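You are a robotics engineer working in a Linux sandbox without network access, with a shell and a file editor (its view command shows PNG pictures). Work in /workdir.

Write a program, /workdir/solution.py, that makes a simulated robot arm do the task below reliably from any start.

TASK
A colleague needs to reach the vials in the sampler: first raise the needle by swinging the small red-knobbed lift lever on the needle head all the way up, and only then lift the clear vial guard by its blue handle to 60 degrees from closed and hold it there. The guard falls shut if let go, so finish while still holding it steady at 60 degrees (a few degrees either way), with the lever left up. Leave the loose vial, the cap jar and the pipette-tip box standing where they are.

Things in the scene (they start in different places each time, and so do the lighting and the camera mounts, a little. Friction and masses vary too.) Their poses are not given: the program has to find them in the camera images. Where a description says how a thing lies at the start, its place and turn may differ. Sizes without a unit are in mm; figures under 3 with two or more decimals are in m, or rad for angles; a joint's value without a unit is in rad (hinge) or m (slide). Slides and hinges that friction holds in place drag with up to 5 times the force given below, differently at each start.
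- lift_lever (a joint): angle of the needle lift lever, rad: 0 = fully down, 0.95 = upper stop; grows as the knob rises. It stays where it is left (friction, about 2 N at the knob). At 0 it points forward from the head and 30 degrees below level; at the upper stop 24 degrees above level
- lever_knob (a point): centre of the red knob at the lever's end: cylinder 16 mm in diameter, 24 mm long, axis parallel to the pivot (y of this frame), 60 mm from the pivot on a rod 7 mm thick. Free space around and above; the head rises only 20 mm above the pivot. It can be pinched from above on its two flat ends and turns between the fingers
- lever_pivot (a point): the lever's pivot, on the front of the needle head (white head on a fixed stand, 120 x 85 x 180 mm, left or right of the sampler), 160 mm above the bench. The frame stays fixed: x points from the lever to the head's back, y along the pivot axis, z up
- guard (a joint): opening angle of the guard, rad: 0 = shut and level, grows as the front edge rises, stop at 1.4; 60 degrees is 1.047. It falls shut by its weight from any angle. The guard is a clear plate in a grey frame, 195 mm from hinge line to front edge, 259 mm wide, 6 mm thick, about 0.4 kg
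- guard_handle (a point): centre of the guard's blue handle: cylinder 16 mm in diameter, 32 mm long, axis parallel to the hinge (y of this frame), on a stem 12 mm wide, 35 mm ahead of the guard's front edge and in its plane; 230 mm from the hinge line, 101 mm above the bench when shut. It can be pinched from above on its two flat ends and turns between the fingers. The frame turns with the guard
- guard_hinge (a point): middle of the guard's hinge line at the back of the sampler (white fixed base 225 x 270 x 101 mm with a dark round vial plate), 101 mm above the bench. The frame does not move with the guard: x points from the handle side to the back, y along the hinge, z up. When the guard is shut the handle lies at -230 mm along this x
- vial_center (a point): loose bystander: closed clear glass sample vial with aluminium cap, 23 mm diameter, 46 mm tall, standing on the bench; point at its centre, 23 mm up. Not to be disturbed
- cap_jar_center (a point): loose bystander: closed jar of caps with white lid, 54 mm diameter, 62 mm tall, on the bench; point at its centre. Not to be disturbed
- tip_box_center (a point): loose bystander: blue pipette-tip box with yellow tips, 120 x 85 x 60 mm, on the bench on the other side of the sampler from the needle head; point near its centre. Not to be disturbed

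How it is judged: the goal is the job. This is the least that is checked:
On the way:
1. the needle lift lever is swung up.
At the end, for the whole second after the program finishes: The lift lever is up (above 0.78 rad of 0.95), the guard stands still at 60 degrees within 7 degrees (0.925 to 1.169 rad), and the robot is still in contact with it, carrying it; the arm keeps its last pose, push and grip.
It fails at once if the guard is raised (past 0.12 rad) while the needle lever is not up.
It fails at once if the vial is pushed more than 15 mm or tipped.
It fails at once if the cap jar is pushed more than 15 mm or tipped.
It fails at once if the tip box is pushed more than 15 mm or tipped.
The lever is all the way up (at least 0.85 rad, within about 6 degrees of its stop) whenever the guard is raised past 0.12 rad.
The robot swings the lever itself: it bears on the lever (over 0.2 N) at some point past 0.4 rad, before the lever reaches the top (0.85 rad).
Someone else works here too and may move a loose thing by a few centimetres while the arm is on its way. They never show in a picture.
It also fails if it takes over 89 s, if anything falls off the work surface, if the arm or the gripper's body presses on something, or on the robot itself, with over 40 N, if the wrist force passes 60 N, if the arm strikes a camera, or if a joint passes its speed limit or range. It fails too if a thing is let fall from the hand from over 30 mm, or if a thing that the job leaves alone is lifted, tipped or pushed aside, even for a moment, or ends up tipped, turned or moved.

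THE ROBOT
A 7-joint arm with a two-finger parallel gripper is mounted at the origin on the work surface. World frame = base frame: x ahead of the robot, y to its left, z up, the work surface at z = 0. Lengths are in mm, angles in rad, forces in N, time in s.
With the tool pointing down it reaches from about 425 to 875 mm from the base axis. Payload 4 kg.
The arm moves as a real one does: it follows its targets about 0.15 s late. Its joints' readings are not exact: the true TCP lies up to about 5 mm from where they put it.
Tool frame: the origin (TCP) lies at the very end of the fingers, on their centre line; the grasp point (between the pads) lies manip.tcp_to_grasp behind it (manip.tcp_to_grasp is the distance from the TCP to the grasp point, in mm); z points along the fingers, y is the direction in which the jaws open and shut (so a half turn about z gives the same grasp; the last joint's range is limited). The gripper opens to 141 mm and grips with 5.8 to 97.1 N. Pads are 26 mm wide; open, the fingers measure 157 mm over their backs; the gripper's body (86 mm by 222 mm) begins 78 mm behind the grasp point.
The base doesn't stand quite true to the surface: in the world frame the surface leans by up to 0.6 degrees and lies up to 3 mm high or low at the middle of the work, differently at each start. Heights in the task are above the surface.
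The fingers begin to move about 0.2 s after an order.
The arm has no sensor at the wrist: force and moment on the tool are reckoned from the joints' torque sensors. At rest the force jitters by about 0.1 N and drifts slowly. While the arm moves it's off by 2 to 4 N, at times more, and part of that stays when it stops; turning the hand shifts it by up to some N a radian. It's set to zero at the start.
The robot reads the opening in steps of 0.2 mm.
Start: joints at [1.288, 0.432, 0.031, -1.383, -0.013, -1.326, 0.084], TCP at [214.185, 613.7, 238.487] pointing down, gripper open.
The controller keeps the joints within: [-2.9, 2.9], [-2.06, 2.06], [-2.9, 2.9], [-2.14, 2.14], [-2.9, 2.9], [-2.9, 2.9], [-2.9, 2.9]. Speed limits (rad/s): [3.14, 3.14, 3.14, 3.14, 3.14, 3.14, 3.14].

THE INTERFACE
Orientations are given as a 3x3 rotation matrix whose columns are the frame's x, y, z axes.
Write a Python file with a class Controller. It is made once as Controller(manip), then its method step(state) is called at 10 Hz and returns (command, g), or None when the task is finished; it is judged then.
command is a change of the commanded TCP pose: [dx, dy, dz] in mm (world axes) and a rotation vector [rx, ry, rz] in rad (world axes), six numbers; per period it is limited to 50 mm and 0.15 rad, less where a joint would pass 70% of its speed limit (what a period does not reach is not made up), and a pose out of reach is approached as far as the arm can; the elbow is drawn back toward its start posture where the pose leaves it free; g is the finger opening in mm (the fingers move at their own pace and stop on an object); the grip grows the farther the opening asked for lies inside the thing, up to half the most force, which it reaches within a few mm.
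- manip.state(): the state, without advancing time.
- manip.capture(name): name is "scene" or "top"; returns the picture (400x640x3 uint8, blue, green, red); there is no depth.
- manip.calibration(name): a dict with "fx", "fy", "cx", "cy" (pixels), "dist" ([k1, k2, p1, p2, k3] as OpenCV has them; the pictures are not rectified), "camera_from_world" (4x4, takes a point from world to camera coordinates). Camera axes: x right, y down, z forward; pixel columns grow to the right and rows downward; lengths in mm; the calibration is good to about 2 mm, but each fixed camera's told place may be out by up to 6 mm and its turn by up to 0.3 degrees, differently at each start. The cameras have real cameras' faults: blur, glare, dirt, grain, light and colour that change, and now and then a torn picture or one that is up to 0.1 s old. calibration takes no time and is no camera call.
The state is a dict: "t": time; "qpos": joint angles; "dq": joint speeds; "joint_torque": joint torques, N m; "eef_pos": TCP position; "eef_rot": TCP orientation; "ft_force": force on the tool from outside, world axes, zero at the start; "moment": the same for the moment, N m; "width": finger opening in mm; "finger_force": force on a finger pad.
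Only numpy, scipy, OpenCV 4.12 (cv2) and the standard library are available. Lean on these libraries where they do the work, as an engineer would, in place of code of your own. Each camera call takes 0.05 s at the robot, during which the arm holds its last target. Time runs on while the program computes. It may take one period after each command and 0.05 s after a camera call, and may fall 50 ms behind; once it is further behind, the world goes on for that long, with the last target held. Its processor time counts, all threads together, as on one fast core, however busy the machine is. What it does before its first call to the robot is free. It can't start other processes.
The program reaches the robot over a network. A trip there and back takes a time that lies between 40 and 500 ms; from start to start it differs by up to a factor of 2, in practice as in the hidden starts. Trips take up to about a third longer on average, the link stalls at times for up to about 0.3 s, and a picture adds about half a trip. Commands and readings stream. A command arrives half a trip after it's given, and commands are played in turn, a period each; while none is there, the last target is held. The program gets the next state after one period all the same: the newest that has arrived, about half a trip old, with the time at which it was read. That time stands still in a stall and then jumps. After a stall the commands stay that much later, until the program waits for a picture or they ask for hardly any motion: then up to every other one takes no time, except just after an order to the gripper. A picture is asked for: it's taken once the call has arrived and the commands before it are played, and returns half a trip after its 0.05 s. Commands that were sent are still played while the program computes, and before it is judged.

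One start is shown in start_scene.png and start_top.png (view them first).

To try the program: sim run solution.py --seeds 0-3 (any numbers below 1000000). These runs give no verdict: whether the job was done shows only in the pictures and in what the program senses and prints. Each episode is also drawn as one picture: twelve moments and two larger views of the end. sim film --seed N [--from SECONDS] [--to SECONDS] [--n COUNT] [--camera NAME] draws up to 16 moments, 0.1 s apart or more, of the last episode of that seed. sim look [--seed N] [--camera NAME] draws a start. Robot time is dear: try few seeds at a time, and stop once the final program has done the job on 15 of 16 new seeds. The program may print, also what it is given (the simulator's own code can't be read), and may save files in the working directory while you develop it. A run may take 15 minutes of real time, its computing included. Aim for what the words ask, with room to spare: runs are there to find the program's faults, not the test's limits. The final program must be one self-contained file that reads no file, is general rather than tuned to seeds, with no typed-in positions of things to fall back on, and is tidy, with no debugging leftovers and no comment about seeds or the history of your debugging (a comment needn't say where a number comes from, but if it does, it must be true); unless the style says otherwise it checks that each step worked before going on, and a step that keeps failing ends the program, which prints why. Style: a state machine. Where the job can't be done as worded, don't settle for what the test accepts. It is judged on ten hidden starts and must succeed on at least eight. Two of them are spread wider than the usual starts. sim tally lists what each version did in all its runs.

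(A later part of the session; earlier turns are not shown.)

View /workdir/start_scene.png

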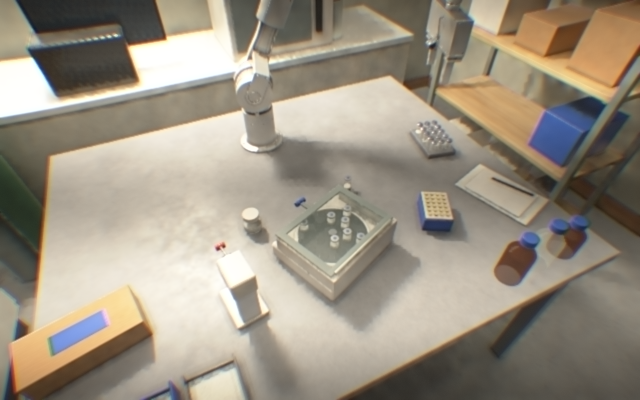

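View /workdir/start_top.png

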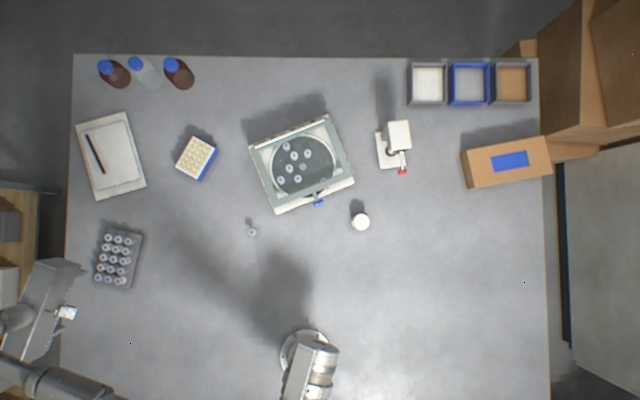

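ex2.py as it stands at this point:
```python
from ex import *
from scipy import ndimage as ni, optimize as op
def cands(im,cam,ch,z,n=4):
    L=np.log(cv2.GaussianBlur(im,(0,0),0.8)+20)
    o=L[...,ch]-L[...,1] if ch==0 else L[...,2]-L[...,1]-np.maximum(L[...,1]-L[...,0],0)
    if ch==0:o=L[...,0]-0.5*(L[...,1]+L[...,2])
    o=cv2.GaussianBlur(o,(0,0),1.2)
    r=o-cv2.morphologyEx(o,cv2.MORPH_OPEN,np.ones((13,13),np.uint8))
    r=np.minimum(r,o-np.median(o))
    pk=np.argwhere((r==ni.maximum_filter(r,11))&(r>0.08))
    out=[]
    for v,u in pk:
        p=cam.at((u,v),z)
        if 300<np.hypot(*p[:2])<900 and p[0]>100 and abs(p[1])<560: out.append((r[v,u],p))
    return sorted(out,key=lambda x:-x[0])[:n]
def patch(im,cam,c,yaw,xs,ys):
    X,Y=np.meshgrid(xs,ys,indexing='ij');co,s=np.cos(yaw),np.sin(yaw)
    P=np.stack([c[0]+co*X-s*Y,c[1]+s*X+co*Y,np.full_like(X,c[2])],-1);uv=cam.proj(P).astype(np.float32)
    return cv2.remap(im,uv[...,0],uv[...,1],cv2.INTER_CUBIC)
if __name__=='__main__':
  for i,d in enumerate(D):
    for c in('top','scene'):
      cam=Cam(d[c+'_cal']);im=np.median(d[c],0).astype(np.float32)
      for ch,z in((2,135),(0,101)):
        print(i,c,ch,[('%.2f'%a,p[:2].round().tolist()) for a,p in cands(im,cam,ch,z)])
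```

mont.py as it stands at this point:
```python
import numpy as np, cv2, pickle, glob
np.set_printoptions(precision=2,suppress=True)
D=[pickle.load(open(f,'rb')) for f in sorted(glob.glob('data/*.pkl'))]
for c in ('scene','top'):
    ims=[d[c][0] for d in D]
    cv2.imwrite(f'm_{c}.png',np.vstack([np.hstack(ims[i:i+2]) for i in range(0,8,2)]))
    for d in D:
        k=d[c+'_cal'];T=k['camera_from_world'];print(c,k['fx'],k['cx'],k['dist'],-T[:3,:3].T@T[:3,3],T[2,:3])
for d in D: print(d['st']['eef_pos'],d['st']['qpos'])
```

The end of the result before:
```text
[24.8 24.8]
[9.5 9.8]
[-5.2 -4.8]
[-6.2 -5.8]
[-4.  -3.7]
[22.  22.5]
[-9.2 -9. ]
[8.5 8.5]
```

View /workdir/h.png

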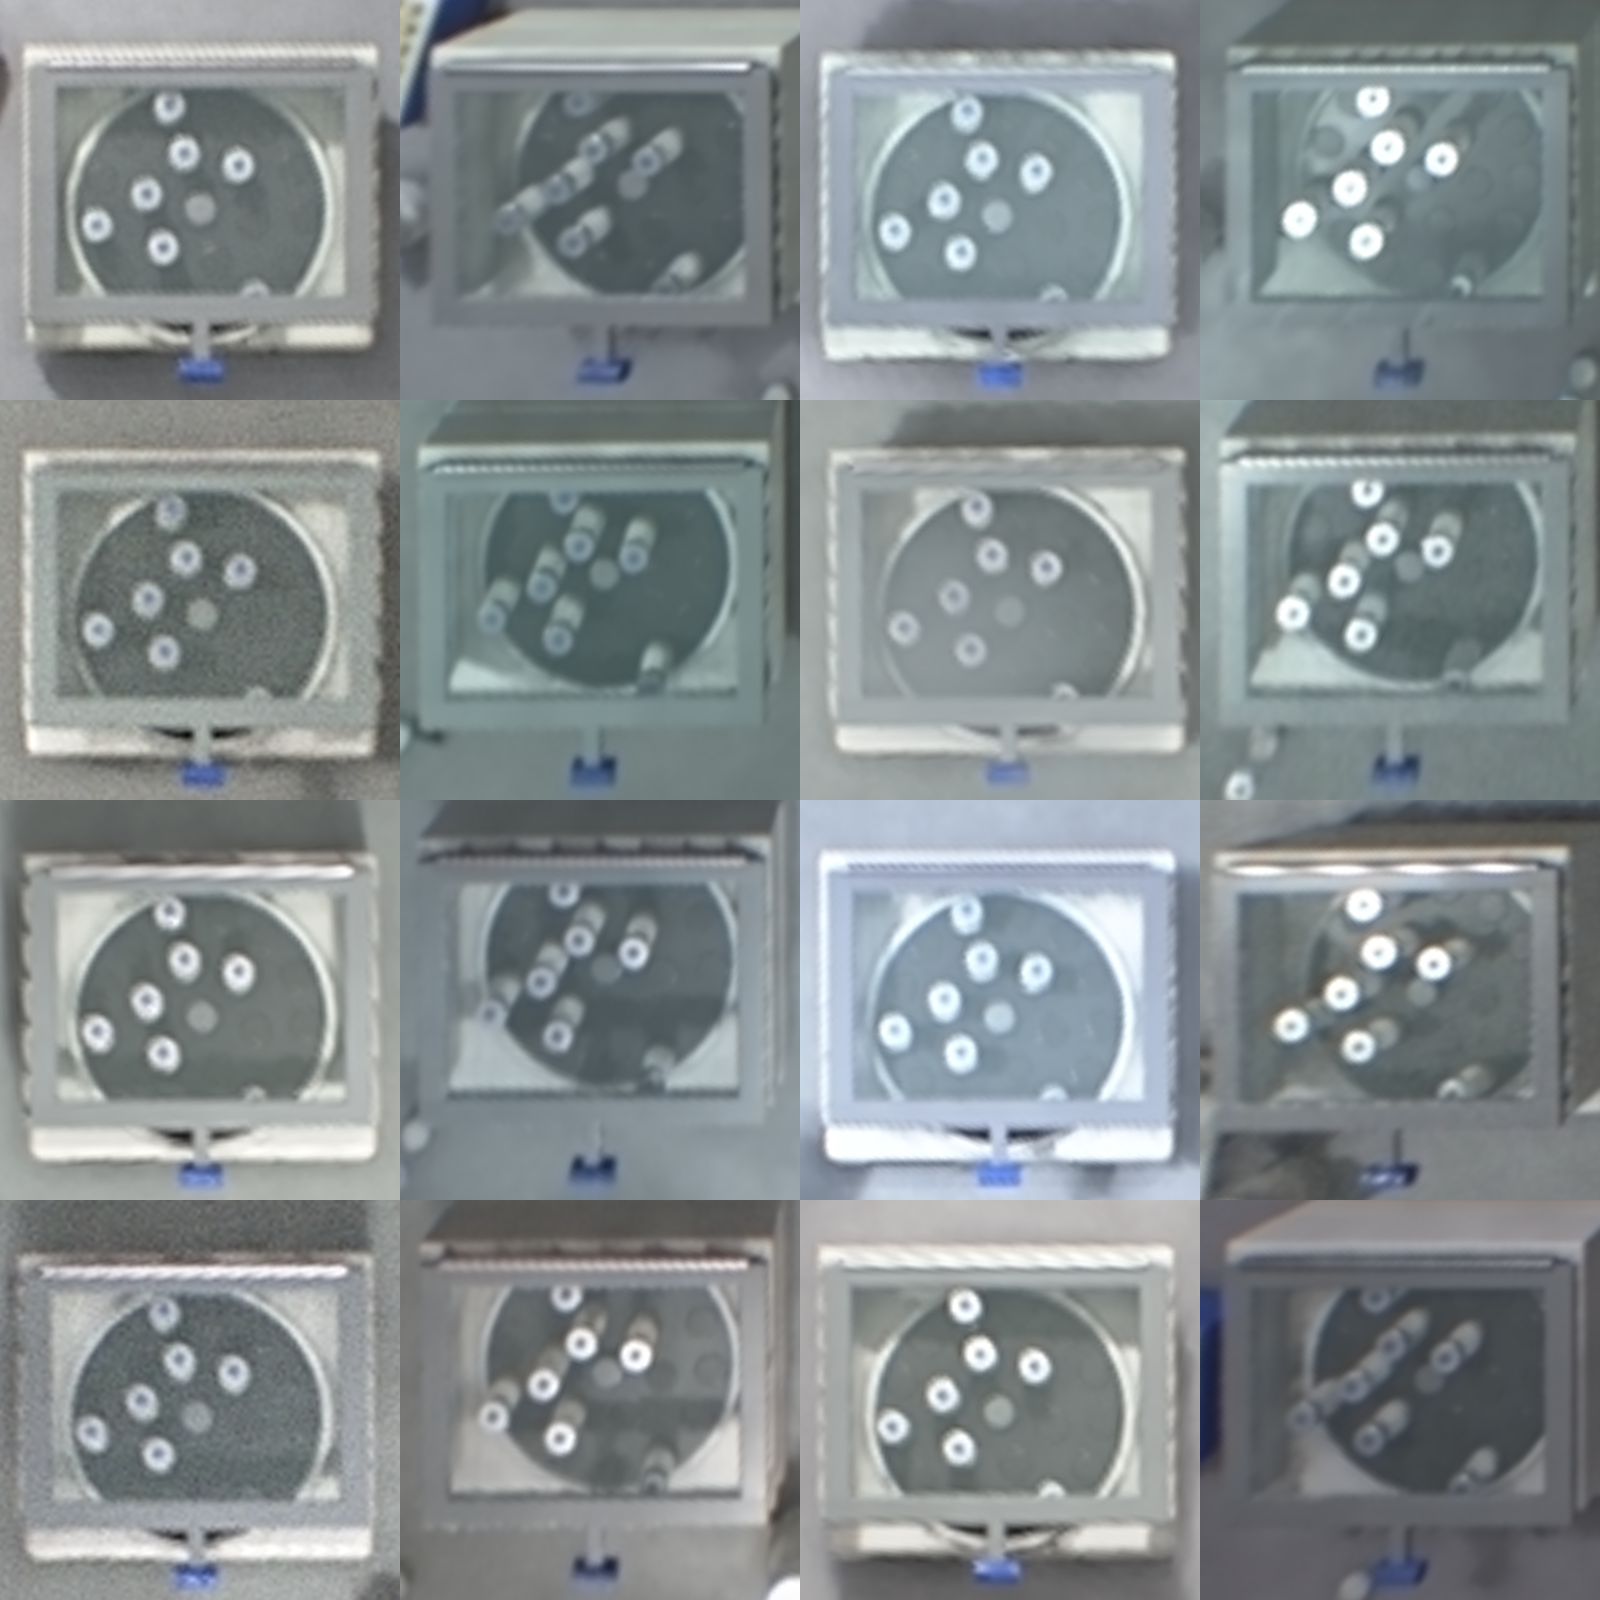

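```bash
cd /workdir; cat > ex4.py <<'E'
from ex2 import *
def sc(g,cam,p,L,W):
    c,s=np.cos(p[2]),np.sin(p[2]);R=np.array([[c,-s,0],[s,c,0],[0,0,1]])
    t=np.linspace(-.8,.8,14);tot=0
    for n,h,w in(((1,0),L/2,W/2),((-1,0),L/2,W/2),((0,1),W/2,L/2),((0,-1),W/2,L/2)):
        n=np.r_[n,0.];tt=np.array([-n[1],n[0],0]);P=n*h+t[:,None]*w*tt
        v=[ni.map_coordinates(g,cam.proj((P+e*n)@R.T+[p[0],p[1],180]).T[::-1],order=1).mean() for e in(-2,2)]
        tot+=np.sqrt(max(v[0]-v[1],0)+.01)
    return tot
A=[]
for i,d in enumerate(D):
    cams={c:Cam(d[c+'_cal']) for c in('top','scene')}; im={c:np.median(d[c],0).astype(np.float32) for c in cams}
    row=[]
    for c in cams:
        k=cands(im[c],cams[c],2,135)[0][1];g=np.log(cv2.GaussianBlur(im[c][...,1],(0,0),.6)+20)
        P=[np.array([k[0]+r*np.cos(y),k[1]+r*np.sin(y)+0,y]) for y in np.radians(np.arange(-40,41,3)) for r in range(88,116,3)]
        P=sorted(P,key=lambda p:-sc(g,cams[c],p,85,56))[:4]
        r=min([op.minimize(lambda q:-sc(g,cams[c],q*[1,1,.02,1,1],q[3],q[4]),np.r_[p/[1,1,.02],85,56],method='Nelder-Mead',options=dict(initial_simplex=np.r_[p/[1,1,.02],85,56]+2*np.r_[np.zeros((1,5)),np.eye(5)],xatol=.05)) for p in P],key=lambda r:r.fun)
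        q=r.x*[1,1,.02,1,1];print(i,c,q[:2],np.degrees(q[2]).round(1),q[3:],round(r.fun,2))
        row.append(patch(im[c],cams[c],np.r_[q[:2],180],q[2],np.arange(70,-130,-.5),np.arange(100,-100,-.5)))
    A.append(row)
cv2.imwrite('k.png',np.vstack([np.hstack(A[i]+A[i+1]) for i in range(0,8,2)]).clip(0,255).astype(np.uint8))
E
python3 ex4.py
```

View /workdir/k.png

```text
0 top [ 677.7 -236.6] 11.5 [85.8 66.6] -1.99
0 scene [ 683.7 -236.9] 11.6 [83.1 56.3] -1.97
1 top [ 545.1 -381.7] -3.9 [86.8 60.1] -2.12
1 scene [ 558.1 -392.8] -2.1 [84.1 61. ] -2.0
2 top [ 577.5 -300.5] -11.1 [85.3 61.7] -2.0
2 scene [ 578.5 -294.2] -8.4 [83.9 62.3] -2.1
3 top [ 537.4 -229.1] 12.7 [84.8 66.3] -1.97
3 scene [ 527.2 -233.7] 12.5 [86.  57.3] -1.92
4 top [ 586.7 -297.5] -5.2 [85.1 59.1] -2.14
4 scene [ 580.3 -303.9] -4.9 [83.5 56.3] -1.95
5 top [422.2 344.6] 11.7 [86.6 60.9] -1.6
5 scene [419.8 341.7] 11.7 [87.  60.8] -1.97
6 top [652.9 325.4] -12.2 [84.4 58.1] -2.09
6 scene [654.2 327. ] -10.8 [84.3 56.8] -1.49
7 top [ 677.8 -200.1] 25.9 [86.3 59.2] -2.08
7 scene [ 672.4 -197. ] 25.7 [84.3 58.6] -1.96
```

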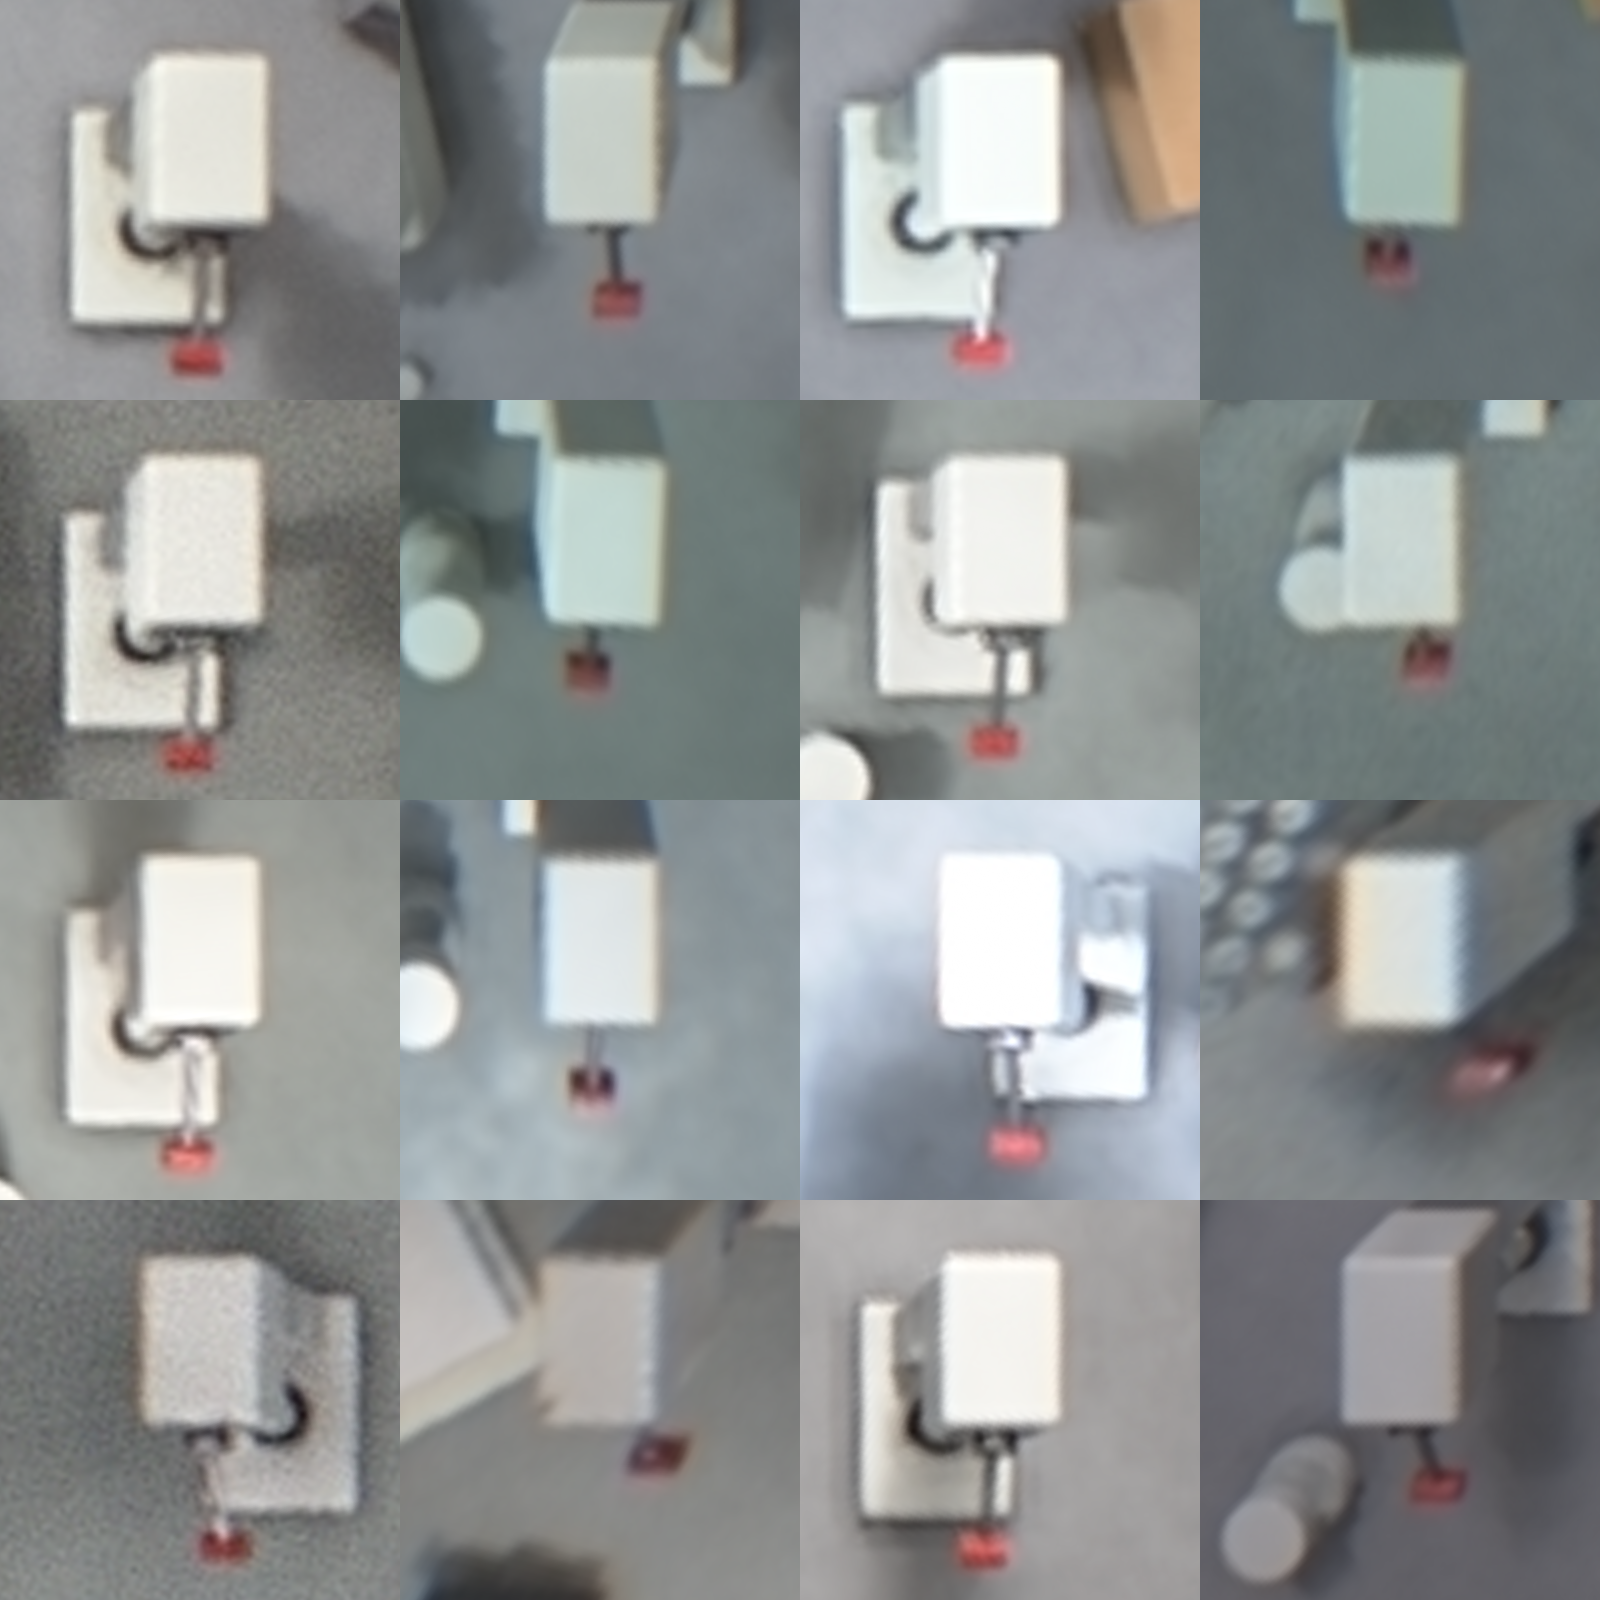

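```bash
cd /workdir; cat > vis.py <<'E'
from collections import namedtuple

import cv2
import numpy as np
from scipy import ndimage, optimize
from scipy.spatial.transform import Rotation

cv2.setNumThreads(1)

UP = np.array([0.0, 0.0, 1.0])

# A hinged part is described by the circle its grip travels on. `level` is the
# joint value at which the grip is level with the axis.
Part = namedtuple("Part", "name radius axis_height level grip_length")
LEVER = Part("lever", 60.0, 160.0, np.radians(30), 24.0)
GUARD = Part("guard", 230.0, 101.0, 0.0, 32.0)
LEVER_STOP = 0.95
HEAD_TOP = (85.0, 57.0, 180.0)
HEAD_CENTRE = 50.0

def edges(front, back, half_width, z, sign):
    """The four sides of a level rectangle as (end, end, outward normal, sign)."""
    w = half_width
    return [((front, -w, z), (front, w, z), (-1, 0, 0), sign),
            ((back, -w, z), (back, w, z), (1, 0, 0), sign),
            ((front, w, z), (back, w, z), (0, 1, 0), sign),
            ((front, -w, z), (back, -w, z), (0, -1, 0), sign)]
E
cat > ex5.py <<'E'
from ex2 import *
exec(open('ex4.py').read().split('A=[]')[0])
def cen(im,cam,p,ch):
    u,v=cam.proj(p).round().astype(int)
    L=np.log(cv2.GaussianBlur(im,(0,0),0.8)+20)[v-7:v+8,u-7:u+8]
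    o=L[...,2]-L[...,1] if ch==2 else L[...,0]-.5*(L[...,1]+L[...,2])
    o=o-np.median(o);w=np.maximum(o-.35*o.max(),0);c=ni.center_of_mass(w);return np.array([u-7+c[1],v-7+c[0]])
for i,d in enumerate(D):
    cams={c:Cam(d[c+'_cal']) for c in('top','scene')}; im={c:np.median(d[c],0).astype(np.float32) for c in cams}
    rows=[]
    for c in cams:
        k=cands(im[c],cams[c],2,135)[0][1];g=np.log(cv2.GaussianBlur(im[c][...,1],(0,0),.6)+20)
        uv=cen(im[c],cams[c],k,2)
        P=[np.array([k[0]+r*np.cos(y),k[1]+r*np.sin(y)+0,y]) for y in np.radians(np.arange(-40,41,3)) for r in range(88,116,3)]
        p=max(P,key=lambda p:sc(g,cams[c],p,85,57))
        q=optimize=op.minimize(lambda q:-sc(g,cams[c],q*[1,1,.02],85,58),p/[1,1,.02],method='Nelder-Mead',options=dict(initial_simplex=p/[1,1,.02]+2*np.r_[np.zeros((1,3)),np.eye(3)],xatol=.05)).x*[1,1,.02]
        R=np.array([[np.cos(q[2]),np.sin(q[2])],[-np.sin(q[2]),np.cos(q[2])]])
        rows.append([R@(cams[c].at(uv,z)[:2]-q[:2]) for z in(130,140)])
    r=np.array(rows); dz=(r[0,0,0]-r[1,0,0])/((r[1,1,0]-r[1,0,0])-(r[0,1,0]-r[0,0,0]))
    x=r[0,0]+dz*(r[0,1]-r[0,0]);x2=r[1,0]+dz*(r[1,1]-r[1,0]);z=130+10*dz
    print(i,x,x2,'z %.1f'%z,'ang %.2f'%(np.arcsin((z-160)/60)+.5236),'pivot %.1f'%(x[0]+np.sqrt(3600-(z-160)**2)))
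E
python3 ex5.py
```

```text
0 [-106.1   -1.6] [-106.1   -0.8] z 146.7 ang 0.30 pivot -47.6
1 [-103.3   -0.7] [-103.3   -2.3] z 138.5 ang 0.16 pivot -47.3
2 [-104.4   -0.8] [-104.4    0.1] z 140.8 ang 0.20 pivot -47.5
3 [-102.3   -1.8] [-102.3   -2.4] z 136.2 ang 0.11 pivot -47.2
4 [-105.3   -0.3] [-105.3    1.5] z 148.4 ang 0.33 pivot -46.4
5 [-102.7    0.9] [-102.7   -0.3] z 136.9 ang 0.13 pivot -47.4
6 [-102.4    0.5] [-102.4    0.3] z 135.1 ang 0.10 pivot -47.8
7 [-102.5    0.5] [-102.5    0.7] z 136.5 ang 0.12 pivot -47.3
```

```bash
cd /workdir; rm vis.py; cat > p_vision.py <<'E'
"""Raise the needle lift lever, then lift the vial guard to 60 degrees and hold it.

Both parts are found in the two fixed cameras: a coloured spot proposes the grip,
and the outline of the housing behind it confirms it and gives the hinge's
direction. Each grip is pinched from above on its flat ends and led round its
hinge, with the hand giving way to forces across the arc.

Lengths are in mm, angles in rad, forces in N, times in s.
"""
from collections import deque, namedtuple
from dataclasses import dataclass
from enum import Enum, auto

import cv2
import numpy as np
from scipy import ndimage, optimize
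from scipy.spatial.transform import Rotation

cv2.setNumThreads(1)

UP = np.array([0.0, 0.0, 1.0])


class StepFailed(Exception):
    """A step's check did not pass; the message says why."""


# ---------------------------------------------------------------- the two parts

def rectangle(front, back, half_width, z):
    """Sample points along the sides of a level rectangle, and their outward normals."""
    along = np.linspace(0.08, 0.92, 14)[:, None]
    corners = np.array([(front, half_width, z), (front, -half_width, z),
                        (back, -half_width, z), (back, half_width, z)])
    points = np.array([a + along * (b - a) for a, b in zip(corners, np.roll(corners, -1, 0))])
    normals = np.array([(-1.0, 0, 0), (0, -1, 0), (1, 0, 0), (0, 1, 0)])
    return points, normals[:, None]


@dataclass(frozen=True)
class Part:
    """A hinged part, in its axis frame: x to the back, y along the axis, z from the bench."""
    name: str
    colour: tuple        # weights on log blue, green, red that make the grip stand out
    radius: float        # axis to grip
    axis_height: float
    level: float         # joint value at which the grip is level with the axis
    usual_angle: float   # joint value assumed while looking for the grip
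    grip_length: float
    outline: tuple       # level rectangles that show in the pictures
    bright: bool         # whether they are always brighter inside than outside

    def grip(self, angle):
        rise = angle - self.level
        return np.array([-self.radius * np.cos(rise), 0.0,
                         self.axis_height + self.radius * np.sin(rise)])


# The outlines (the head's top face; the guard's frame, outside and inside) were
# partly measured in rectified pictures.
LEVER = Part("lever", (0, -1, 1), 60.0, 160.0, np.radians(30), 0.2, 24.0,
             (rectangle(5, 90, 29, 180),), True)
GUARD = Part("guard", (1, -0.5, -0.5), 230.0, 101.0, 0.0, 0.0, 32.0,
             (rectangle(-195, 0, 129.5, 104), rectangle(-174, -18, 109, 104)), False)
LEVER_STOP = 0.95
GUARD_GOAL = np.radians(60)


def turn(yaw):
    return Rotation.from_euler("z", yaw).as_matrix()


@dataclass
class Hinge:
    """A part placed in the world: the bench point under its axis, its yaw and its joint value."""
    part: Part
    origin: np.ndarray
    yaw: float
    angle: float

    def grip(self, angle):
        return self.origin + turn(self.yaw) @ self.part.grip(angle)

    def directions(self, angle):
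        """Unit vectors at the grip: along the arc, along the axis, and toward the axis."""
        return Rotation.from_euler("ZY", [self.yaw, angle - self.part.level]).as_matrix().T[::-1]


# ----------------------------------------------------------------------- vision

Sighting = namedtuple("Sighting", "view pixel origin yaw score")


class View:
    """One camera's picture with its calibration."""

    def __init__(self, calibration, frames):
        c = calibration
        self.matrix = np.array([[c["fx"], 0, c["cx"]], [0, c["fy"], c["cy"]], [0, 0, 1.0]])
        self.dist = np.asarray(c["dist"], float)
        pose = np.asarray(c["camera_from_world"], float)
        self.rot, self.shift = pose[:3, :3], pose[:3, 3]
        self.centre = -self.rot.T @ self.shift
        # The median drops grain and torn frames; the logarithm evens out the exposure.
        picture = np.median(frames, axis=0).astype(np.float32)
        self.log = np.log(cv2.GaussianBlur(picture, (0, 0), 0.7) + 20)
        self.grey = np.ascontiguousarray(self.log[..., 1])

    def project(self, points):
        pixels, _ = cv2.projectPoints(np.reshape(points, (-1, 3)), cv2.Rodrigues(self.rot)[0],
                                      self.shift, self.matrix, self.dist)
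        return pixels.reshape(np.shape(points)[:-1] + (2,))

    def on_plane(self, pixel, z):
        """Where the pixel's ray meets the level plane at height z."""
        xy = cv2.undistortPoints(np.reshape(pixel, (1, 1, 2)).astype(float), self.matrix, self.dist)
        ray = self.rot.T @ np.append(xy, 1.0)
        return self.centre + ray * (z - self.centre[2]) / ray[2]

    def spots(self, colour):
        """Centres of the small spots of a colour, strongest first."""
        tint = cv2.GaussianBlur(self.log @ np.float32(colour), (0, 0), 1.0)
        spot = cv2.morphologyEx(tint, cv2.MORPH_TOPHAT, np.ones((13, 13), np.uint8))
        spot = np.minimum(spot, tint - np.median(tint))
        is_peak = (spot == cv2.dilate(spot, np.ones((11, 11), np.uint8))) & (spot > 0.1)
        half = 7
        peaks = np.argwhere(is_peak[half:-half, half:-half]) + half
        for row, col in sorted(peaks, key=lambda peak: -spot[tuple(peak)]):
            window = spot[row - half:row + half + 1, col - half:col + half + 1]
            labels, _ = ndimage.label(window > 0.35 * spot[row, col])
            weight = (window - 0.35 * spot[row, col]) * (labels == labels[half, half])
            yield np.array(ndimage.center_of_mass(weight))[::-1] + (col - half, row - half)

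    def brightness_near(self, point, reach=330):
        """A function giving the brightness at world points near `point` and level with it."""
        coarse = np.linspace(-reach, reach, 67)
        grid = np.stack(np.meshgrid(coarse, coarse, [0.0], indexing="ij"), -1)[:, :, 0]
        pixels = self.project(grid + point)

        def brightness(points):
            cell = np.moveaxis(points[..., :2] - point[:2] + reach, -1, 0) / (coarse[1] - coarse[0])
            rows_cols = [ndimage.map_coordinates(pixels[..., i], cell, order=1) for i in (1, 0)]
            return ndimage.map_coordinates(self.grey, rows_cols, order=1, mode="nearest")
        return brightness


def fit_outline(view, part, pixel, yaws):
    """Fit the part's outline behind a spot taken for its grip."""
    points, normals = (np.concatenate(a) for a in zip(*part.outline))
    grip = part.grip(part.usual_angle)
    anchor = view.on_plane(pixel, grip[2])
    brightness = view.brightness_near(np.append(anchor[:2], points[0, 0, 2]))
    probes = np.stack([points - 2 * normals, points + 2 * normals]) - grip

    def score(poses):
        """Mean edge contrast for rows of (shift back, shift sideways, yaw in degrees)."""
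        poses = np.atleast_2d(poses)
        local = probes.reshape(1, -1, 3) + (poses * (1, 1, 0))[:, None]
        world = local @ turn(np.radians(poses[:, 2])).transpose(0, 2, 1) + anchor
        inside, outside = brightness(world).reshape(-1, *probes.shape[:3]).mean(-1).swapaxes(0, 1)
        contrast = np.maximum(inside - outside, 0) if part.bright else np.abs(inside - outside)
        return np.sqrt(contrast + 0.002).mean(-1)

    grid = np.stack(np.meshgrid(np.arange(-12, 13, 3.0), [-3.0, 0, 3], np.degrees(yaws)), -1).reshape(-1, 3)
    start = grid[np.argmax(score(grid))]
    fit = optimize.minimize(lambda pose: -score(pose)[0], start, method="Nelder-Mead", options={
        "initial_simplex": start + np.vstack([np.zeros(3), np.diag([1.5, 1.5, 1.0])]),
        "xatol": 0.05, "fatol": 1e-4})
    yaw = np.radians(fit.x[2])
    origin = anchor + turn(yaw) @ (fit.x * (1, 1, 0) - grip)
    return Sighting(view, pixel, origin, yaw, -fit.fun)


def grip_offset(part, sighting, angle):
    """How far the spot lies from where the grip would be at this joint value, in the axis frame."""
    grip = part.grip(angle)
    seen = sighting.view.on_plane(sighting.pixel, grip[2])
    return turn(sighting.yaw).T @ (seen - sighting.origin) - grip


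def sight(view, part, is_plausible, yaws):
    """The best fitting of the strongest plausible spots, or None."""
    height = part.grip(part.usual_angle)[2]
    pixels = [p for p in view.spots(part.colour) if is_plausible(view.on_plane(p, height))]
    fits = [fit_outline(view, part, pixel, yaws) for pixel in pixels[:5]]
    return max(fits, key=lambda fit: fit.score, default=None)
E
cat > t1.py <<'E'
from p_vision import *
import pickle,glob,time
np.set_printoptions(precision=1,suppress=True,linewidth=160)
for f in sorted(glob.glob('data/*.pkl')):
    d=pickle.load(open(f,'rb'));t=time.process_time()
    V={c:View(d[c+'_cal'],d[c][:3]) for c in('top','scene')}
    for part in(LEVER,GUARD):
      for c,v in V.items():
        h=part.grip(part.usual_angle)[2]
        px=[p for p in v.spots(part.colour) if (lambda q:q[0]>100 and 300<np.hypot(*q[:2])<900)(v.on_plane(p,h))][:6]
        F=[fit_outline(v,part,p,np.radians(np.arange(-60,61,1.5))) for p in px]
        b=max(F,key=lambda s:s.score)
        print(f[5:7],part.name,c,b.origin,np.degrees(b.yaw).round(1),grip_offset(part,b,part.usual_angle),[round(float(s.score),2) for s in F])
    print(time.process_time()-t)
E
OMP_NUM_THREADS=1 python3 t1.py
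```

```text
0_ lever top [ 632.  -249.9    0. ] 11.3 [-1.  -2.9  0. ] [0.46, 0.2, 0.2, 0.16, 0.16, 0.19]
0_ lever scene [ 637.4 -246.2    0. ] 11.3 [-6.4  0.1 -0. ] [0.46, 0.16, 0.18, 0.16, 0.22, 0.2]
0_ guard top [644.   72.5   0. ] 25.2 [-2.4  0.9  0. ] [0.29, 0.17, 0.17, 0.16, 0.17, 0.16]
0_ guard scene [643.5  74.7   0. ] 24.9 [ 2.5 -2.3  0. ] [0.26, 0.22, 0.24, 0.14, 0.13, 0.28]
3.223066144
1_ lever top [ 497.6 -379.    -0. ] -3.8 [ 0.8 -0.1  0. ] [0.49, 0.24, 0.22, 0.28, 0.17]
1_ lever scene [ 510.5 -390.6    0. ] -4.0 [ 3.2 -2.1  0. ] [0.48, 0.14, 0.24, 0.23, 0.43, 0.17]
1_ guard top [694.    2.2   0. ] 9.3 [-12.2  -3.5   0. ] [0.24, 0.14, 0.17, 0.14, 0.13, 0.14]
1_ guard scene [694.7 -14.    0. ] 9.3 [-4.4 -0.8  0. ] [0.23, 0.2, 0.15, 0.17, 0.25, 0.14]
3.7086368210000002
2_ lever top [ 530.8 -292.5    0. ] -11.1 [-0.1 -0.4 -0. ] [0.47, 0.33, 0.23, 0.3, 0.29, 0.3]
2_ lever scene [ 531.5 -286.6   -0. ] -9.8 [ 0. -0.  0.] [0.48, 0.16, 0.2, 0.19, 0.4, 0.24]
2_ guard top [701.2 -25.6   0. ] -5.3 [-2.3  1.8 -0. ] [0.32, 0.18, 0.18, 0.19, 0.2, 0.19]
2_ guard scene [ 858.4 -572.     0. ] 9.6 [-5.2  6.8  0. ] [0.14, 0.24, 0.27, 0.22, 0.18, 0.25]
3.409769356
3_ lever top [ 491.9 -242.4    0. ] 12.0 [ 2.2 -1.2  0. ] [0.43, 0.15, 0.2, 0.15, 0.16, 0.28]
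3_ lever scene [ 480.6 -244.4    0. ] 12.7 [ 6.5 -3.1  0. ] [0.46, 0.16, 0.22, 0.25, 0.24, 0.18]
3_ guard top [656.   26.8   0. ] -6.6 [ 2.7 -1.9 -0. ] [0.16, 0.16, 0.16, 0.16, 0.22, 0.18]
3_ guard scene [647.3  28.1   0. ] -6.2 [-8.2 -2.9  0. ] [0.24, 0.27, 0.25, 0.16, 0.28, 0.16]
4.079534852999998
4_ lever top [ 539.4 -293.2    0. ] -5.1 [-0.5 -1.6  0. ] [0.51, 0.17, 0.36, 0.23, 0.15, 0.19]
4_ lever scene [ 533.3 -299.9    0. ] -5.0 [-8.6  0.6  0. ] [0.16, 0.18, 0.22, 0.2, 0.46, 0.21]
4_ guard top [695.    2.6   0. ] -3.5 [-2.9  2.6 -0. ] [0.28, 0.18, 0.17, 0.19, 0.14, 0.13]
4_ guard scene [ 844.3 -574.3    0. ] 9.9 [-3.4 -7.8 -0. ] [0.17, 0.27, 0.27, 0.34, 0.23, 0.22]
3.272086428999998
5_ lever top [375.4 335.    0. ] 11.6 [ 1.8  0.2 -0. ] [0.36, 0.2, 0.2, 0.19, 0.23]
5_ lever scene [373.1 331.3   0. ] 12.6 [ 4.9 -2.1  0. ] [0.15, 0.46, 0.22, 0.32, 0.18, 0.26]
5_ guard top [727.4 188.8   0. ] 22.2 [-0.7  1.7  0. ] [0.14, 0.27, 0.19, 0.19, 0.17, 0.12]
5_ guard scene [726.1 189.3   0. ] 22.7 [-3.1 -0.5  0. ] [0.29, 0.29, 0.14, 0.15, 0.29, 0.3]
4.096196261999999
6_ lever top [606.4 335.    0. ] -11.8 [ 1.7 -0.4 -0. ] [0.5, 0.21, 0.22, 0.23, 0.21, 0.24]
6_ lever scene [ 660.1 -660.     0. ] 12.9 [25.1 32.7 -0. ] [0.16, 0.35, 0.18, 0.15, 0.22, 0.42]
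6_ guard top [717.2  -8.7  -0. ] -9.4 [-2.7 -3.3  0. ] [0.27, 0.19, 0.15, 0.2, 0.2, 0.16]
6_ guard scene [ 860.8 -583.8    0. ] 8.9 [-7.7 -1.4  0. ] [0.26, 0.3, 0.25, 0.16, 0.17, 0.24]
3.9528711660000013
7_ lever top [ 635. -221.    0.] 26.0 [1.9 1.3 0. ] [0.49, 0.17, 0.17, 0.25, 0.21, 0.21]
7_ lever scene [ 629.9 -217.5   -0. ] 25.6 [ 4.7 -1.5 -0. ] [0.47, 0.14, 0.18, 0.36, 0.14, 0.22]
7_ guard top [710.3 144.2   0. ] 9.3 [-1.6  4.3  0. ] [0.24, 0.19, 0.17, 0.2, 0.18, 0.15]
7_ guard scene [701.5 154.    0. ] 7.4 [-2.6 -2.8  0. ] [0.2, 0.16, 0.19, 0.19, 0.16, 0.27]
3.309261490000001
```

```bash
cd /workdir; python3 - <<'E'
s=open('p_vision.py').read()
s=s[:s.index('def sight(')]
s=s.replace('''            yield np.array(ndimage.center_of_mass(weight))[::-1] + (col - half, row - half)
''','''            if np.count_nonzero(weight[1:-1, 1:-1]) == np.count_nonzero(weight):
                yield np.array(ndimage.center_of_mass(weight))[::-1] + (col - half, row - half)
''').replace("half = 7","half = 10").replace("Centres of the small spots of a colour, strongest first.","Centres of the small, free-standing spots of a colour, strongest first.")
s=s.replace("np.arange(-12, 13, 3.0), [-3.0, 0, 3], np.degrees(yaws))","shifts, [-3.0, 0, 3], np.degrees(yaws))").replace("    grid = np.stack(np.meshgrid(shifts","    shifts = np.arange(-part.play, part.play + 1, 3.0)\n    grid = np.stack(np.meshgrid(shifts")
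s=s.replace("    grip_length: float\n","    play: float          # how far the grip may then seem to lie ahead of or behind its place\n    grip_length: float\n").replace("0.2, 24.0","0.2, 15.0, 24.0").replace("0.0, 0.0, 32.0","0.0, 0.0, 3.0, 32.0")
s=s.replace("rectangle(-195, 0, 129.5, 104), rectangle(-174, -18, 109, 104)","rectangle(-195, 0, 129.5, 104), rectangle(-174, -18, 109, 104)")
open('p_vision.py','w').write(s)
E
OMP_NUM_THREADS=1 python3 t1.py
```

```text
0_ lever top [ 632.  -249.9    0. ] 11.3 [-1.  -2.9  0. ] [0.46]
0_ lever scene [ 637.4 -246.2    0. ] 11.2 [-6.4  0.1 -0. ] [0.46, 0.24]
0_ guard top [644.   72.5   0. ] 25.2 [-2.4  0.9  0. ] [0.29]
0_ guard scene [643.5  74.7   0. ] 24.9 [ 2.5 -2.3  0. ] [0.28, 0.14]
0.6444840740000001
1_ lever top [ 497.6 -379.    -0. ] -3.8 [ 0.8 -0.1  0. ] [0.49]
1_ lever scene [ 510.5 -390.7    0. ] -4.0 [ 3.2 -2.   0. ] [0.48]
1_ guard top [683.6  -5.3   0. ] 9.5 [-0.7  2.6  0. ] [0.21]
1_ guard scene [694.7 -14.    0. ] 9.3 [-4.4 -0.8  0. ] [0.25]
0.44862090899999996
2_ lever top [ 530.8 -292.5    0. ] -11.1 [-0.1 -0.4 -0. ] [0.47]
2_ lever scene [ 531.5 -286.6   -0. ] -9.8 [ 0. -0.  0.] [0.48, 0.22]
2_ guard top [701.2 -25.6   0. ] -5.3 [-2.3  1.8 -0. ] [0.32]
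2_ guard scene [693.3 -18.3   0. ] -5.2 [-2.  -1.8  0. ] [0.25]
0.7251464410000001
3_ lever top [ 491.9 -242.4    0. ] 12.0 [ 2.2 -1.2  0. ] [0.43, 0.18, 0.18, 0.19]
3_ lever scene [ 480.6 -244.4    0. ] 12.7 [ 6.5 -3.1  0. ] [0.46, 0.3]
3_ guard top [656.   26.8   0. ] -6.6 [ 2.7 -1.9 -0. ] [0.22, 0.19, 0.21]
3_ guard scene [647.3  28.    0. ] -6.2 [-8.2 -2.8 -0. ] [0.28]
1.123499737
4_ lever top [ 539.4 -293.2    0. ] -5.1 [-0.5 -1.6  0. ] [0.51]
4_ lever scene [ 533.3 -299.9    0. ] -5.0 [-8.6  0.6  0. ] [0.46]
4_ guard top [695.    2.6   0. ] -3.5 [-2.9  2.6 -0. ] [0.28]
4_ guard scene [680.1 -15.4   0. ] -8.7 [-3.4 -3.   0. ] [0.18]
0.5116470269999995
5_ lever top [375.4 335.    0. ] 11.6 [ 1.8  0.2 -0. ] [0.36]
5_ lever scene [373.1 331.3   0. ] 12.7 [ 4.9 -2.   0. ] [0.46]
5_ guard top [727.4 188.8   0. ] 22.2 [-0.7  1.7  0. ] [0.27]
5_ guard scene [726.1 189.3  -0. ] 22.7 [-3.1 -0.5  0. ] [0.3]
0.48771854700000006
6_ lever top [606.4 335.    0. ] -11.8 [ 1.7 -0.4  0. ] [0.5, 0.18]
6_ lever scene [607.1 335.7   0. ] -10.7 [ 8.1 -2.7  0. ] [0.35]
6_ guard top [717.2  -8.7  -0. ] -9.4 [-2.7 -3.3  0. ] [0.27, 0.15]
6_ guard scene [715.4  -4.9   0. ] -7.8 [-2.7  2.1 -0. ] [0.23]
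0.6929225779999992
7_ lever top [ 635. -221.    0.] 26.0 [1.9 1.3 0. ] [0.49]
7_ lever scene [ 629.9 -217.5    0. ] 25.6 [ 4.7 -1.5 -0. ] [0.47]
7_ guard top [710.3 144.2   0. ] 9.3 [-1.6  4.3  0. ] [0.24]
7_ guard scene [701.5 154.    0. ] 7.4 [-2.6 -2.8  0. ] [0.27]
0.41129306300000046
```

```bash
cd /workdir; cat > p_vision.py <<'E'
"""Raise the needle lift lever, then lift the vial guard to 60 degrees and hold it.

Both parts are found in the two fixed cameras: a coloured spot proposes the grip,
and the housing behind it confirms it and gives the direction of the hinge. Each
grip is pinched from above on its flat ends and led round its hinge, with the
hand giving way to forces across the arc.

Lengths are in mm, angles in rad, forces in N, times in s.
"""
from collections import deque, namedtuple
from dataclasses import dataclass
from enum import Enum, auto

import cv2
import numpy as np
from scipy import ndimage, optimize
from scipy.spatial.transform import Rotation

cv2.setNumThreads(1)

UP = np.array([0.0, 0.0, 1.0])


class StepFailed(Exception):
    """A step's check did not pass; the message says why."""


def turn(yaw):
    return Rotation.from_euler("z", yaw).as_matrix()


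# ---------------------------------------------------------------- the two parts

@dataclass(frozen=True)
class Part:
    """A hinged part, in its axis frame: x to the back, y along the axis, z from the bench."""
    name: str
    colour: tuple        # weights on log blue, green, red that make the grip stand out
    grip_length: float
    radius: float        # axis to grip
    axis_height: float
    level: float         # joint value at which the grip is level with the axis

    def grip(self, angle):
        rise = angle - self.level
        return np.array([-self.radius * np.cos(rise), 0.0,
                         self.axis_height + self.radius * np.sin(rise)])


LEVER = Part("lever knob", (0, -1, 1), 24.0, 60.0, 160.0, np.radians(30))
GUARD = Part("guard handle", (1, -0.5, -0.5), 32.0, 230.0, 101.0, 0.0)
LEVER_STOP = 0.95
LEVER_LOW = 0.2          # joint value assumed until the pictures tell better
GUARD_GOAL = np.radians(60)

# The head's top face in the lever's axis frame, measured in rectified pictures.
HEAD_CORNERS = np.array([(5.0, 29, 180), (5, -29, 180), (90, -29, 180), (90, 29, 180)])
HEAD_NORMALS = np.array([(-1.0, 0, 0), (0, -1, 0), (1, 0, 0), (0, 1, 0)])


@dataclass
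class Hinge:
    """A part placed in the world: the bench point under its axis, its yaw and its joint value."""
    part: Part
    origin: np.ndarray
    yaw: float
    angle: float

    def grip(self, angle):
        return self.origin + turn(self.yaw) @ self.part.grip(angle)

    def directions(self, angle):
        """Unit vectors at the grip, as rows: toward the axis, along the axis, along the arc."""
        return Rotation.from_euler("ZY", [self.yaw, angle - self.part.level]).as_matrix().T


# ----------------------------------------------------------------------- vision

MAX_YAW = np.radians(70)     # the parts' fronts face the robot's side of the bench
CAMERAS_AGREE = 40.0         # how far apart the two cameras may place one grip
MIN_HEAD_CONTRAST = 0.27

HeadFit = namedtuple("HeadFit", "contrast view pixel origin yaw")


class View:
    """One camera's picture with its calibration."""

    def __init__(self, calibration, frames):
        c = calibration
        self.matrix = np.array([[c["fx"], 0, c["cx"]], [0, c["fy"], c["cy"]], [0, 0, 1.0]])
        self.dist = np.asarray(c["dist"], float)
        pose = np.asarray(c["camera_from_world"], float)
        self.rot, self.shift = pose[:3, :3], pose[:3, 3]
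        self.centre = -self.rot.T @ self.shift
        # The median drops grain and torn frames; the logarithm evens out the exposure.
        picture = np.median(frames, axis=0).astype(np.float32)
        self.log = np.log(cv2.GaussianBlur(picture, (0, 0), 0.7) + 20)

    def project(self, points):
        pixels, _ = cv2.projectPoints(np.reshape(points, (-1, 3)), cv2.Rodrigues(self.rot)[0],
                                      self.shift, self.matrix, self.dist)
        return pixels.reshape(np.shape(points)[:-1] + (2,))

    def on_plane(self, pixel, z):
        """Where the pixel's ray meets the level plane at height z."""
        xy = cv2.undistortPoints(np.reshape(pixel, (1, 1, 2)), self.matrix, self.dist)
        ray = self.rot.T @ np.append(xy, 1.0)
        return self.centre + ray * (z - self.centre[2]) / ray[2]

    def spots(self, colour):
        """Centres of the small, free-standing spots of a colour, strongest first."""
        tint = cv2.GaussianBlur(self.log @ np.float32(colour), (0, 0), 1.0)
        spot = cv2.morphologyEx(tint, cv2.MORPH_TOPHAT, np.ones((13, 13), np.uint8))
        spot = np.minimum(spot, tint - np.median(tint))
        is_peak = (spot == cv2.dilate(spot, np.ones((11, 11), np.uint8))) & (spot > 0.1)
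        half = 10
        peaks = np.argwhere(is_peak[half:-half, half:-half]) + half
        for row, col in sorted(peaks, key=lambda peak: -spot[tuple(peak)]):
            window = spot[row - half:row + half + 1, col - half:col + half + 1]
            weight = window - 0.4 * spot[row, col]
            labels, _ = ndimage.label(weight > 0)
            blob = labels == labels[half, half]
            if blob[1:-1, 1:-1].sum() == blob.sum():
                yield np.array(ndimage.center_of_mass(weight * blob))[::-1] + (col - half, row - half)

    def spots_in_reach(self, colour, z):
        """The few strongest spots that lie ahead of the robot and about within its reach."""
        def in_reach(point):
            return point[0] > 100 and 300 < np.hypot(*point[:2]) < 900
        return [pixel for pixel in self.spots(colour) if in_reach(self.on_plane(pixel, z))][:4]

    def spot_near(self, colour, point):
        """The strongest spot that can be the grip at `point`, or None."""
        return next((pixel for pixel in self.spots(colour)
                     if np.linalg.norm(self.on_plane(pixel, point[2]) - point) < CAMERAS_AGREE), None)

    def plan(self, centre):
        """A function giving the log brightness at (x, y) offsets from a point, level with it."""
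        reach, pitch = 320, 10
        ticks = np.arange(-reach, reach + 1.0, pitch)
        pixels = self.project(np.stack(np.meshgrid(ticks, ticks, [0.0], indexing="ij"), -1)[:, :, 0] + centre)

        def brightness(offsets):
            cell = np.moveaxis(offsets[..., :2] + reach, -1, 0) / pitch
            rows_cols = [ndimage.map_coordinates(pixels[..., i], cell, order=1) for i in (1, 0)]
            return ndimage.map_coordinates(self.log[..., 1], rows_cols, order=1, mode="nearest")
        return brightness


def fit_head(view, pixel, yaws):
    """Fit the head's bright top face behind a spot taken for the knob."""
    knob = LEVER.grip(LEVER_LOW)
    anchor = view.on_plane(pixel, knob[2])
    brightness = view.plan(np.append(anchor[:2], HEAD_CORNERS[0, 2]))
    sides = np.linspace(HEAD_CORNERS, np.roll(HEAD_CORNERS, -1, 0), 16)[1:-1] - knob
    probes = np.stack([sides - 2 * HEAD_NORMALS, sides + 2 * HEAD_NORMALS])

    def contrast(poses):
        """Edge contrast for rows of (shift back, shift sideways, yaw in degrees)."""
        local = probes.reshape(1, -1, 3) + (poses * (1, 1, 0))[:, None]
        offsets = local @ turn(np.radians(poses[:, 2])).transpose(0, 2, 1)
        levels = brightness(offsets).reshape(-1, *probes.shape[:3]).mean(axis=2)
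        return np.sqrt(np.maximum(levels[:, 0] - levels[:, 1], 0) + 0.002).mean(axis=1)

    grid = np.stack(np.meshgrid(np.arange(-18, 19, 3.0), [-3.0, 0, 3], np.degrees(yaws)), -1).reshape(-1, 3)
    start = grid[np.argmax(contrast(grid))]
    fit = optimize.minimize(
        lambda pose: -contrast(pose[None])[0], start, method="Nelder-Mead",
        options={"initial_simplex": start + 1.5 * np.eye(4, 3), "xatol": 0.05})
    yaw = np.radians(fit.x[2])
    return HeadFit(-fit.fun, view, pixel, anchor + turn(yaw) @ (fit.x * (1, 1, 0) - knob), yaw)


def lever_angle(fits):
    """The joint value that puts the knob where it is seen, relative to the head in each view."""
    def misfit(angle):
        knob = LEVER.grip(angle[0])
        ahead = [turn(fit.yaw)[:, 0] @ (fit.view.on_plane(fit.pixel, knob[2]) - fit.origin) - knob[0]
                 for fit in fits]
        return ahead + [6 * (angle[0] - LEVER_LOW)]
    return optimize.least_squares(misfit, [LEVER_LOW], bounds=(0, LEVER_STOP)).x[0]


def find_lever(top, scene):
    height = LEVER.grip(LEVER_LOW)[2]
    yaws = np.arange(-MAX_YAW, MAX_YAW, np.radians(2))
    fits = [fit_head(top, pixel, yaws) for pixel in top.spots_in_reach(LEVER.colour, height)]
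    best = max(fits, key=lambda fit: fit.contrast, default=None)
    if best is None or best.contrast < MIN_HEAD_CONTRAST:
        raise StepFailed("no red knob with the needle head behind it in the top picture")
    fits = [best]
    pixel = scene.spot_near(LEVER.colour, top.on_plane(best.pixel, height))
    if pixel is not None:
        second = fit_head(scene, pixel, best.yaw + np.radians([-2, 0, 2]))
        if second.contrast > MIN_HEAD_CONTRAST and abs(second.yaw - best.yaw) < np.radians(6):
            fits.append(second)
    angle = lever_angle(fits)
    knob = LEVER.grip(angle)
    place = np.mean([fit.view.on_plane(fit.pixel, knob[2]) for fit in fits], axis=0)
    yaw = np.mean([fit.yaw for fit in fits])
    return Hinge(LEVER, place - turn(yaw) @ knob, yaw, angle)


def patch(brightness, yaw, xs, ys):
    """Brightness on a grid turned by yaw."""
    return brightness(np.stack(np.meshgrid(xs, ys, indexing="ij"), -1) @ turn(yaw)[:2, :2].T)


def squareness(brightness, yaws):
    """For each yaw, the strength of the long edges behind the handle that run square to it."""
    def strength(yaw):
        sampler = patch(brightness, yaw, np.arange(10, 255, 2.5), np.arange(-145, 146, 2.5))
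        return sum(np.sum(np.diff(sampler.mean(axis)) ** 2) for axis in (0, 1))
    return np.array([strength(yaw) for yaw in yaws])


def plate_darkness(brightness, yaw):
    """How much darker the vial plate is than the white rim beside the handle's stem."""
    plate = patch(brightness, yaw, np.arange(75, 170, 5.0), np.arange(-55, 56, 5.0))
    rim = patch(brightness, yaw, np.arange(14, 35, 4.0), np.r_[-120:-49:5.0, 50:121:5.0])
    return np.median(rim.max(axis=0)) - np.median(plate)


def find_guard(top, scene):
    handle = GUARD.grip(0.0)
    yaws = np.arange(-MAX_YAW, MAX_YAW, np.radians(1.5))
    candidates = []
    for pixel in top.spots_in_reach(GUARD.colour, handle[2]):
        place = top.on_plane(pixel, handle[2])
        brightness = top.plan(place)
        dark_enough = [plate_darkness(brightness, yaw) > 0.1 for yaw in yaws]
        edges = squareness(brightness, yaws)
        edges *= np.array(dark_enough) / np.median(edges)
        candidates.append((edges.max(), place, yaws[edges.argmax()]))
    strength, place, yaw = max(candidates, key=lambda c: c[0], default=(0, None, None))
    if strength < 3:
        raise StepFailed("no blue handle with the sampler behind it in the top picture")
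    places = {top: place}
    pixel = scene.spot_near(GUARD.colour, place)
    if pixel is not None:
        places[scene] = scene.on_plane(pixel, handle[2])
    yaws = yaw + np.radians(np.arange(-2.5, 2.6, 0.25))
    yaw = yaws[np.argmax(sum(squareness(view.plan(p), yaws) for view, p in places.items()))]
    return Hinge(GUARD, np.mean(list(places.values()), axis=0) - turn(yaw) @ handle, yaw, 0.0)
E
cat > t1.py <<'E'
import sys
from importlib import import_module
S=import_module(sys.argv[1]);globals().update(vars(S))
import pickle,glob,time
np.set_printoptions(precision=1,suppress=True,linewidth=200)
for f in sorted(glob.glob('data/*.pkl')):
    d=pickle.load(open(f,'rb'));t=time.process_time()
    top,sc=[View(d[c+'_cal'],d[c][:3]) for c in('top','scene')]
    L=find_lever(top,sc);G=find_guard(top,sc);t=time.process_time()-t
    yaws = np.arange(-MAX_YAW, MAX_YAW, np.radians(1.5));o=[]
    for p in top.spots_in_reach(GUARD.colour,101):
        b=top.plan(top.on_plane(p,101));e=squareness(b,yaws);o.append('%.1f/%.2f'%(e.max()/np.median(e),plate_darkness(b,yaws[e.argmax()])))
    def dis(H):
        p=H.grip(H.angle);a=[v.spot_near(H.part.colour,p) for v in(top,sc)]
        return None if a[1] is None else (sc.on_plane(a[1],p[2])-top.on_plane(a[0],p[2]))[:2]
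    print(f[5:-4],L.grip(L.angle),'%.1f %.2f'%(np.degrees(L.yaw),L.angle),dis(L),G.grip(0),'%.1f'%np.degrees(G.yaw),dis(G),o,'%.2fs'%t)
E
OMP_NUM_THREADS=1 python3 t1.py p_vision
```

```text
0_879 [ 577.6 -260.9  146.8] 11.8 0.30 [5.2 4.2] [435.6 -24.4 101. ] 25.0 [4.8 2.3] ['6.5/0.54'] 0.64s
1_880 [ 448.1 -382.6  138.6] -3.9 0.16 [ 12.7 -13.1] [459.6 -46.7 101. ] 9.7 [  7.9 -12.1] ['9.1/0.43'] 0.63s
2_877 [ 475.2 -279.4  140.9] -10.4 0.20 [0.9 5. ] [466.1  -0.8 101. ] -5.3 [-7.8  3.5] ['7.6/0.53'] 0.77s
3_878 [ 433.  -257.   135.9] 12.4 0.11 [-11.5  -2.5] [420.1  50.8 101. ] -6.0 [-19.8  -0.4] ['7.2/0.37', '3.4/-0.04', '4.3/-0.00'] 1.37s
4_2526 [ 478.3 -290.9  147.7] -5.2 0.32 [-7.  -5.1] [456.   18.3 101. ] -3.8 [-13.7  -2.5] ['6.0/0.65'] 0.59s
5_2579 [319.8 323.  137.2] 12.0 0.13 [-2.6 -3.9] [512.3 100.9 101. ] 22.5 [-1.7 -4.4] ['5.0/0.43'] 0.57s
6_2582 [553.3 347.3 135.1] -11.5 0.10 [ 1.2 -0.1] [486.1  27.3 101. ] -9.3 [-2.   3.1] ['6.3/0.66', '3.3/-0.02', '2.1/0.10'] 1.25s
7_2585 [ 582.7 -242.9  136.4] 25.8 0.12 [-5.8  3.8] [476.1 116.  101. ] 8.5 [-9.9 10.4] ['5.4/0.55'] 0.57s
```

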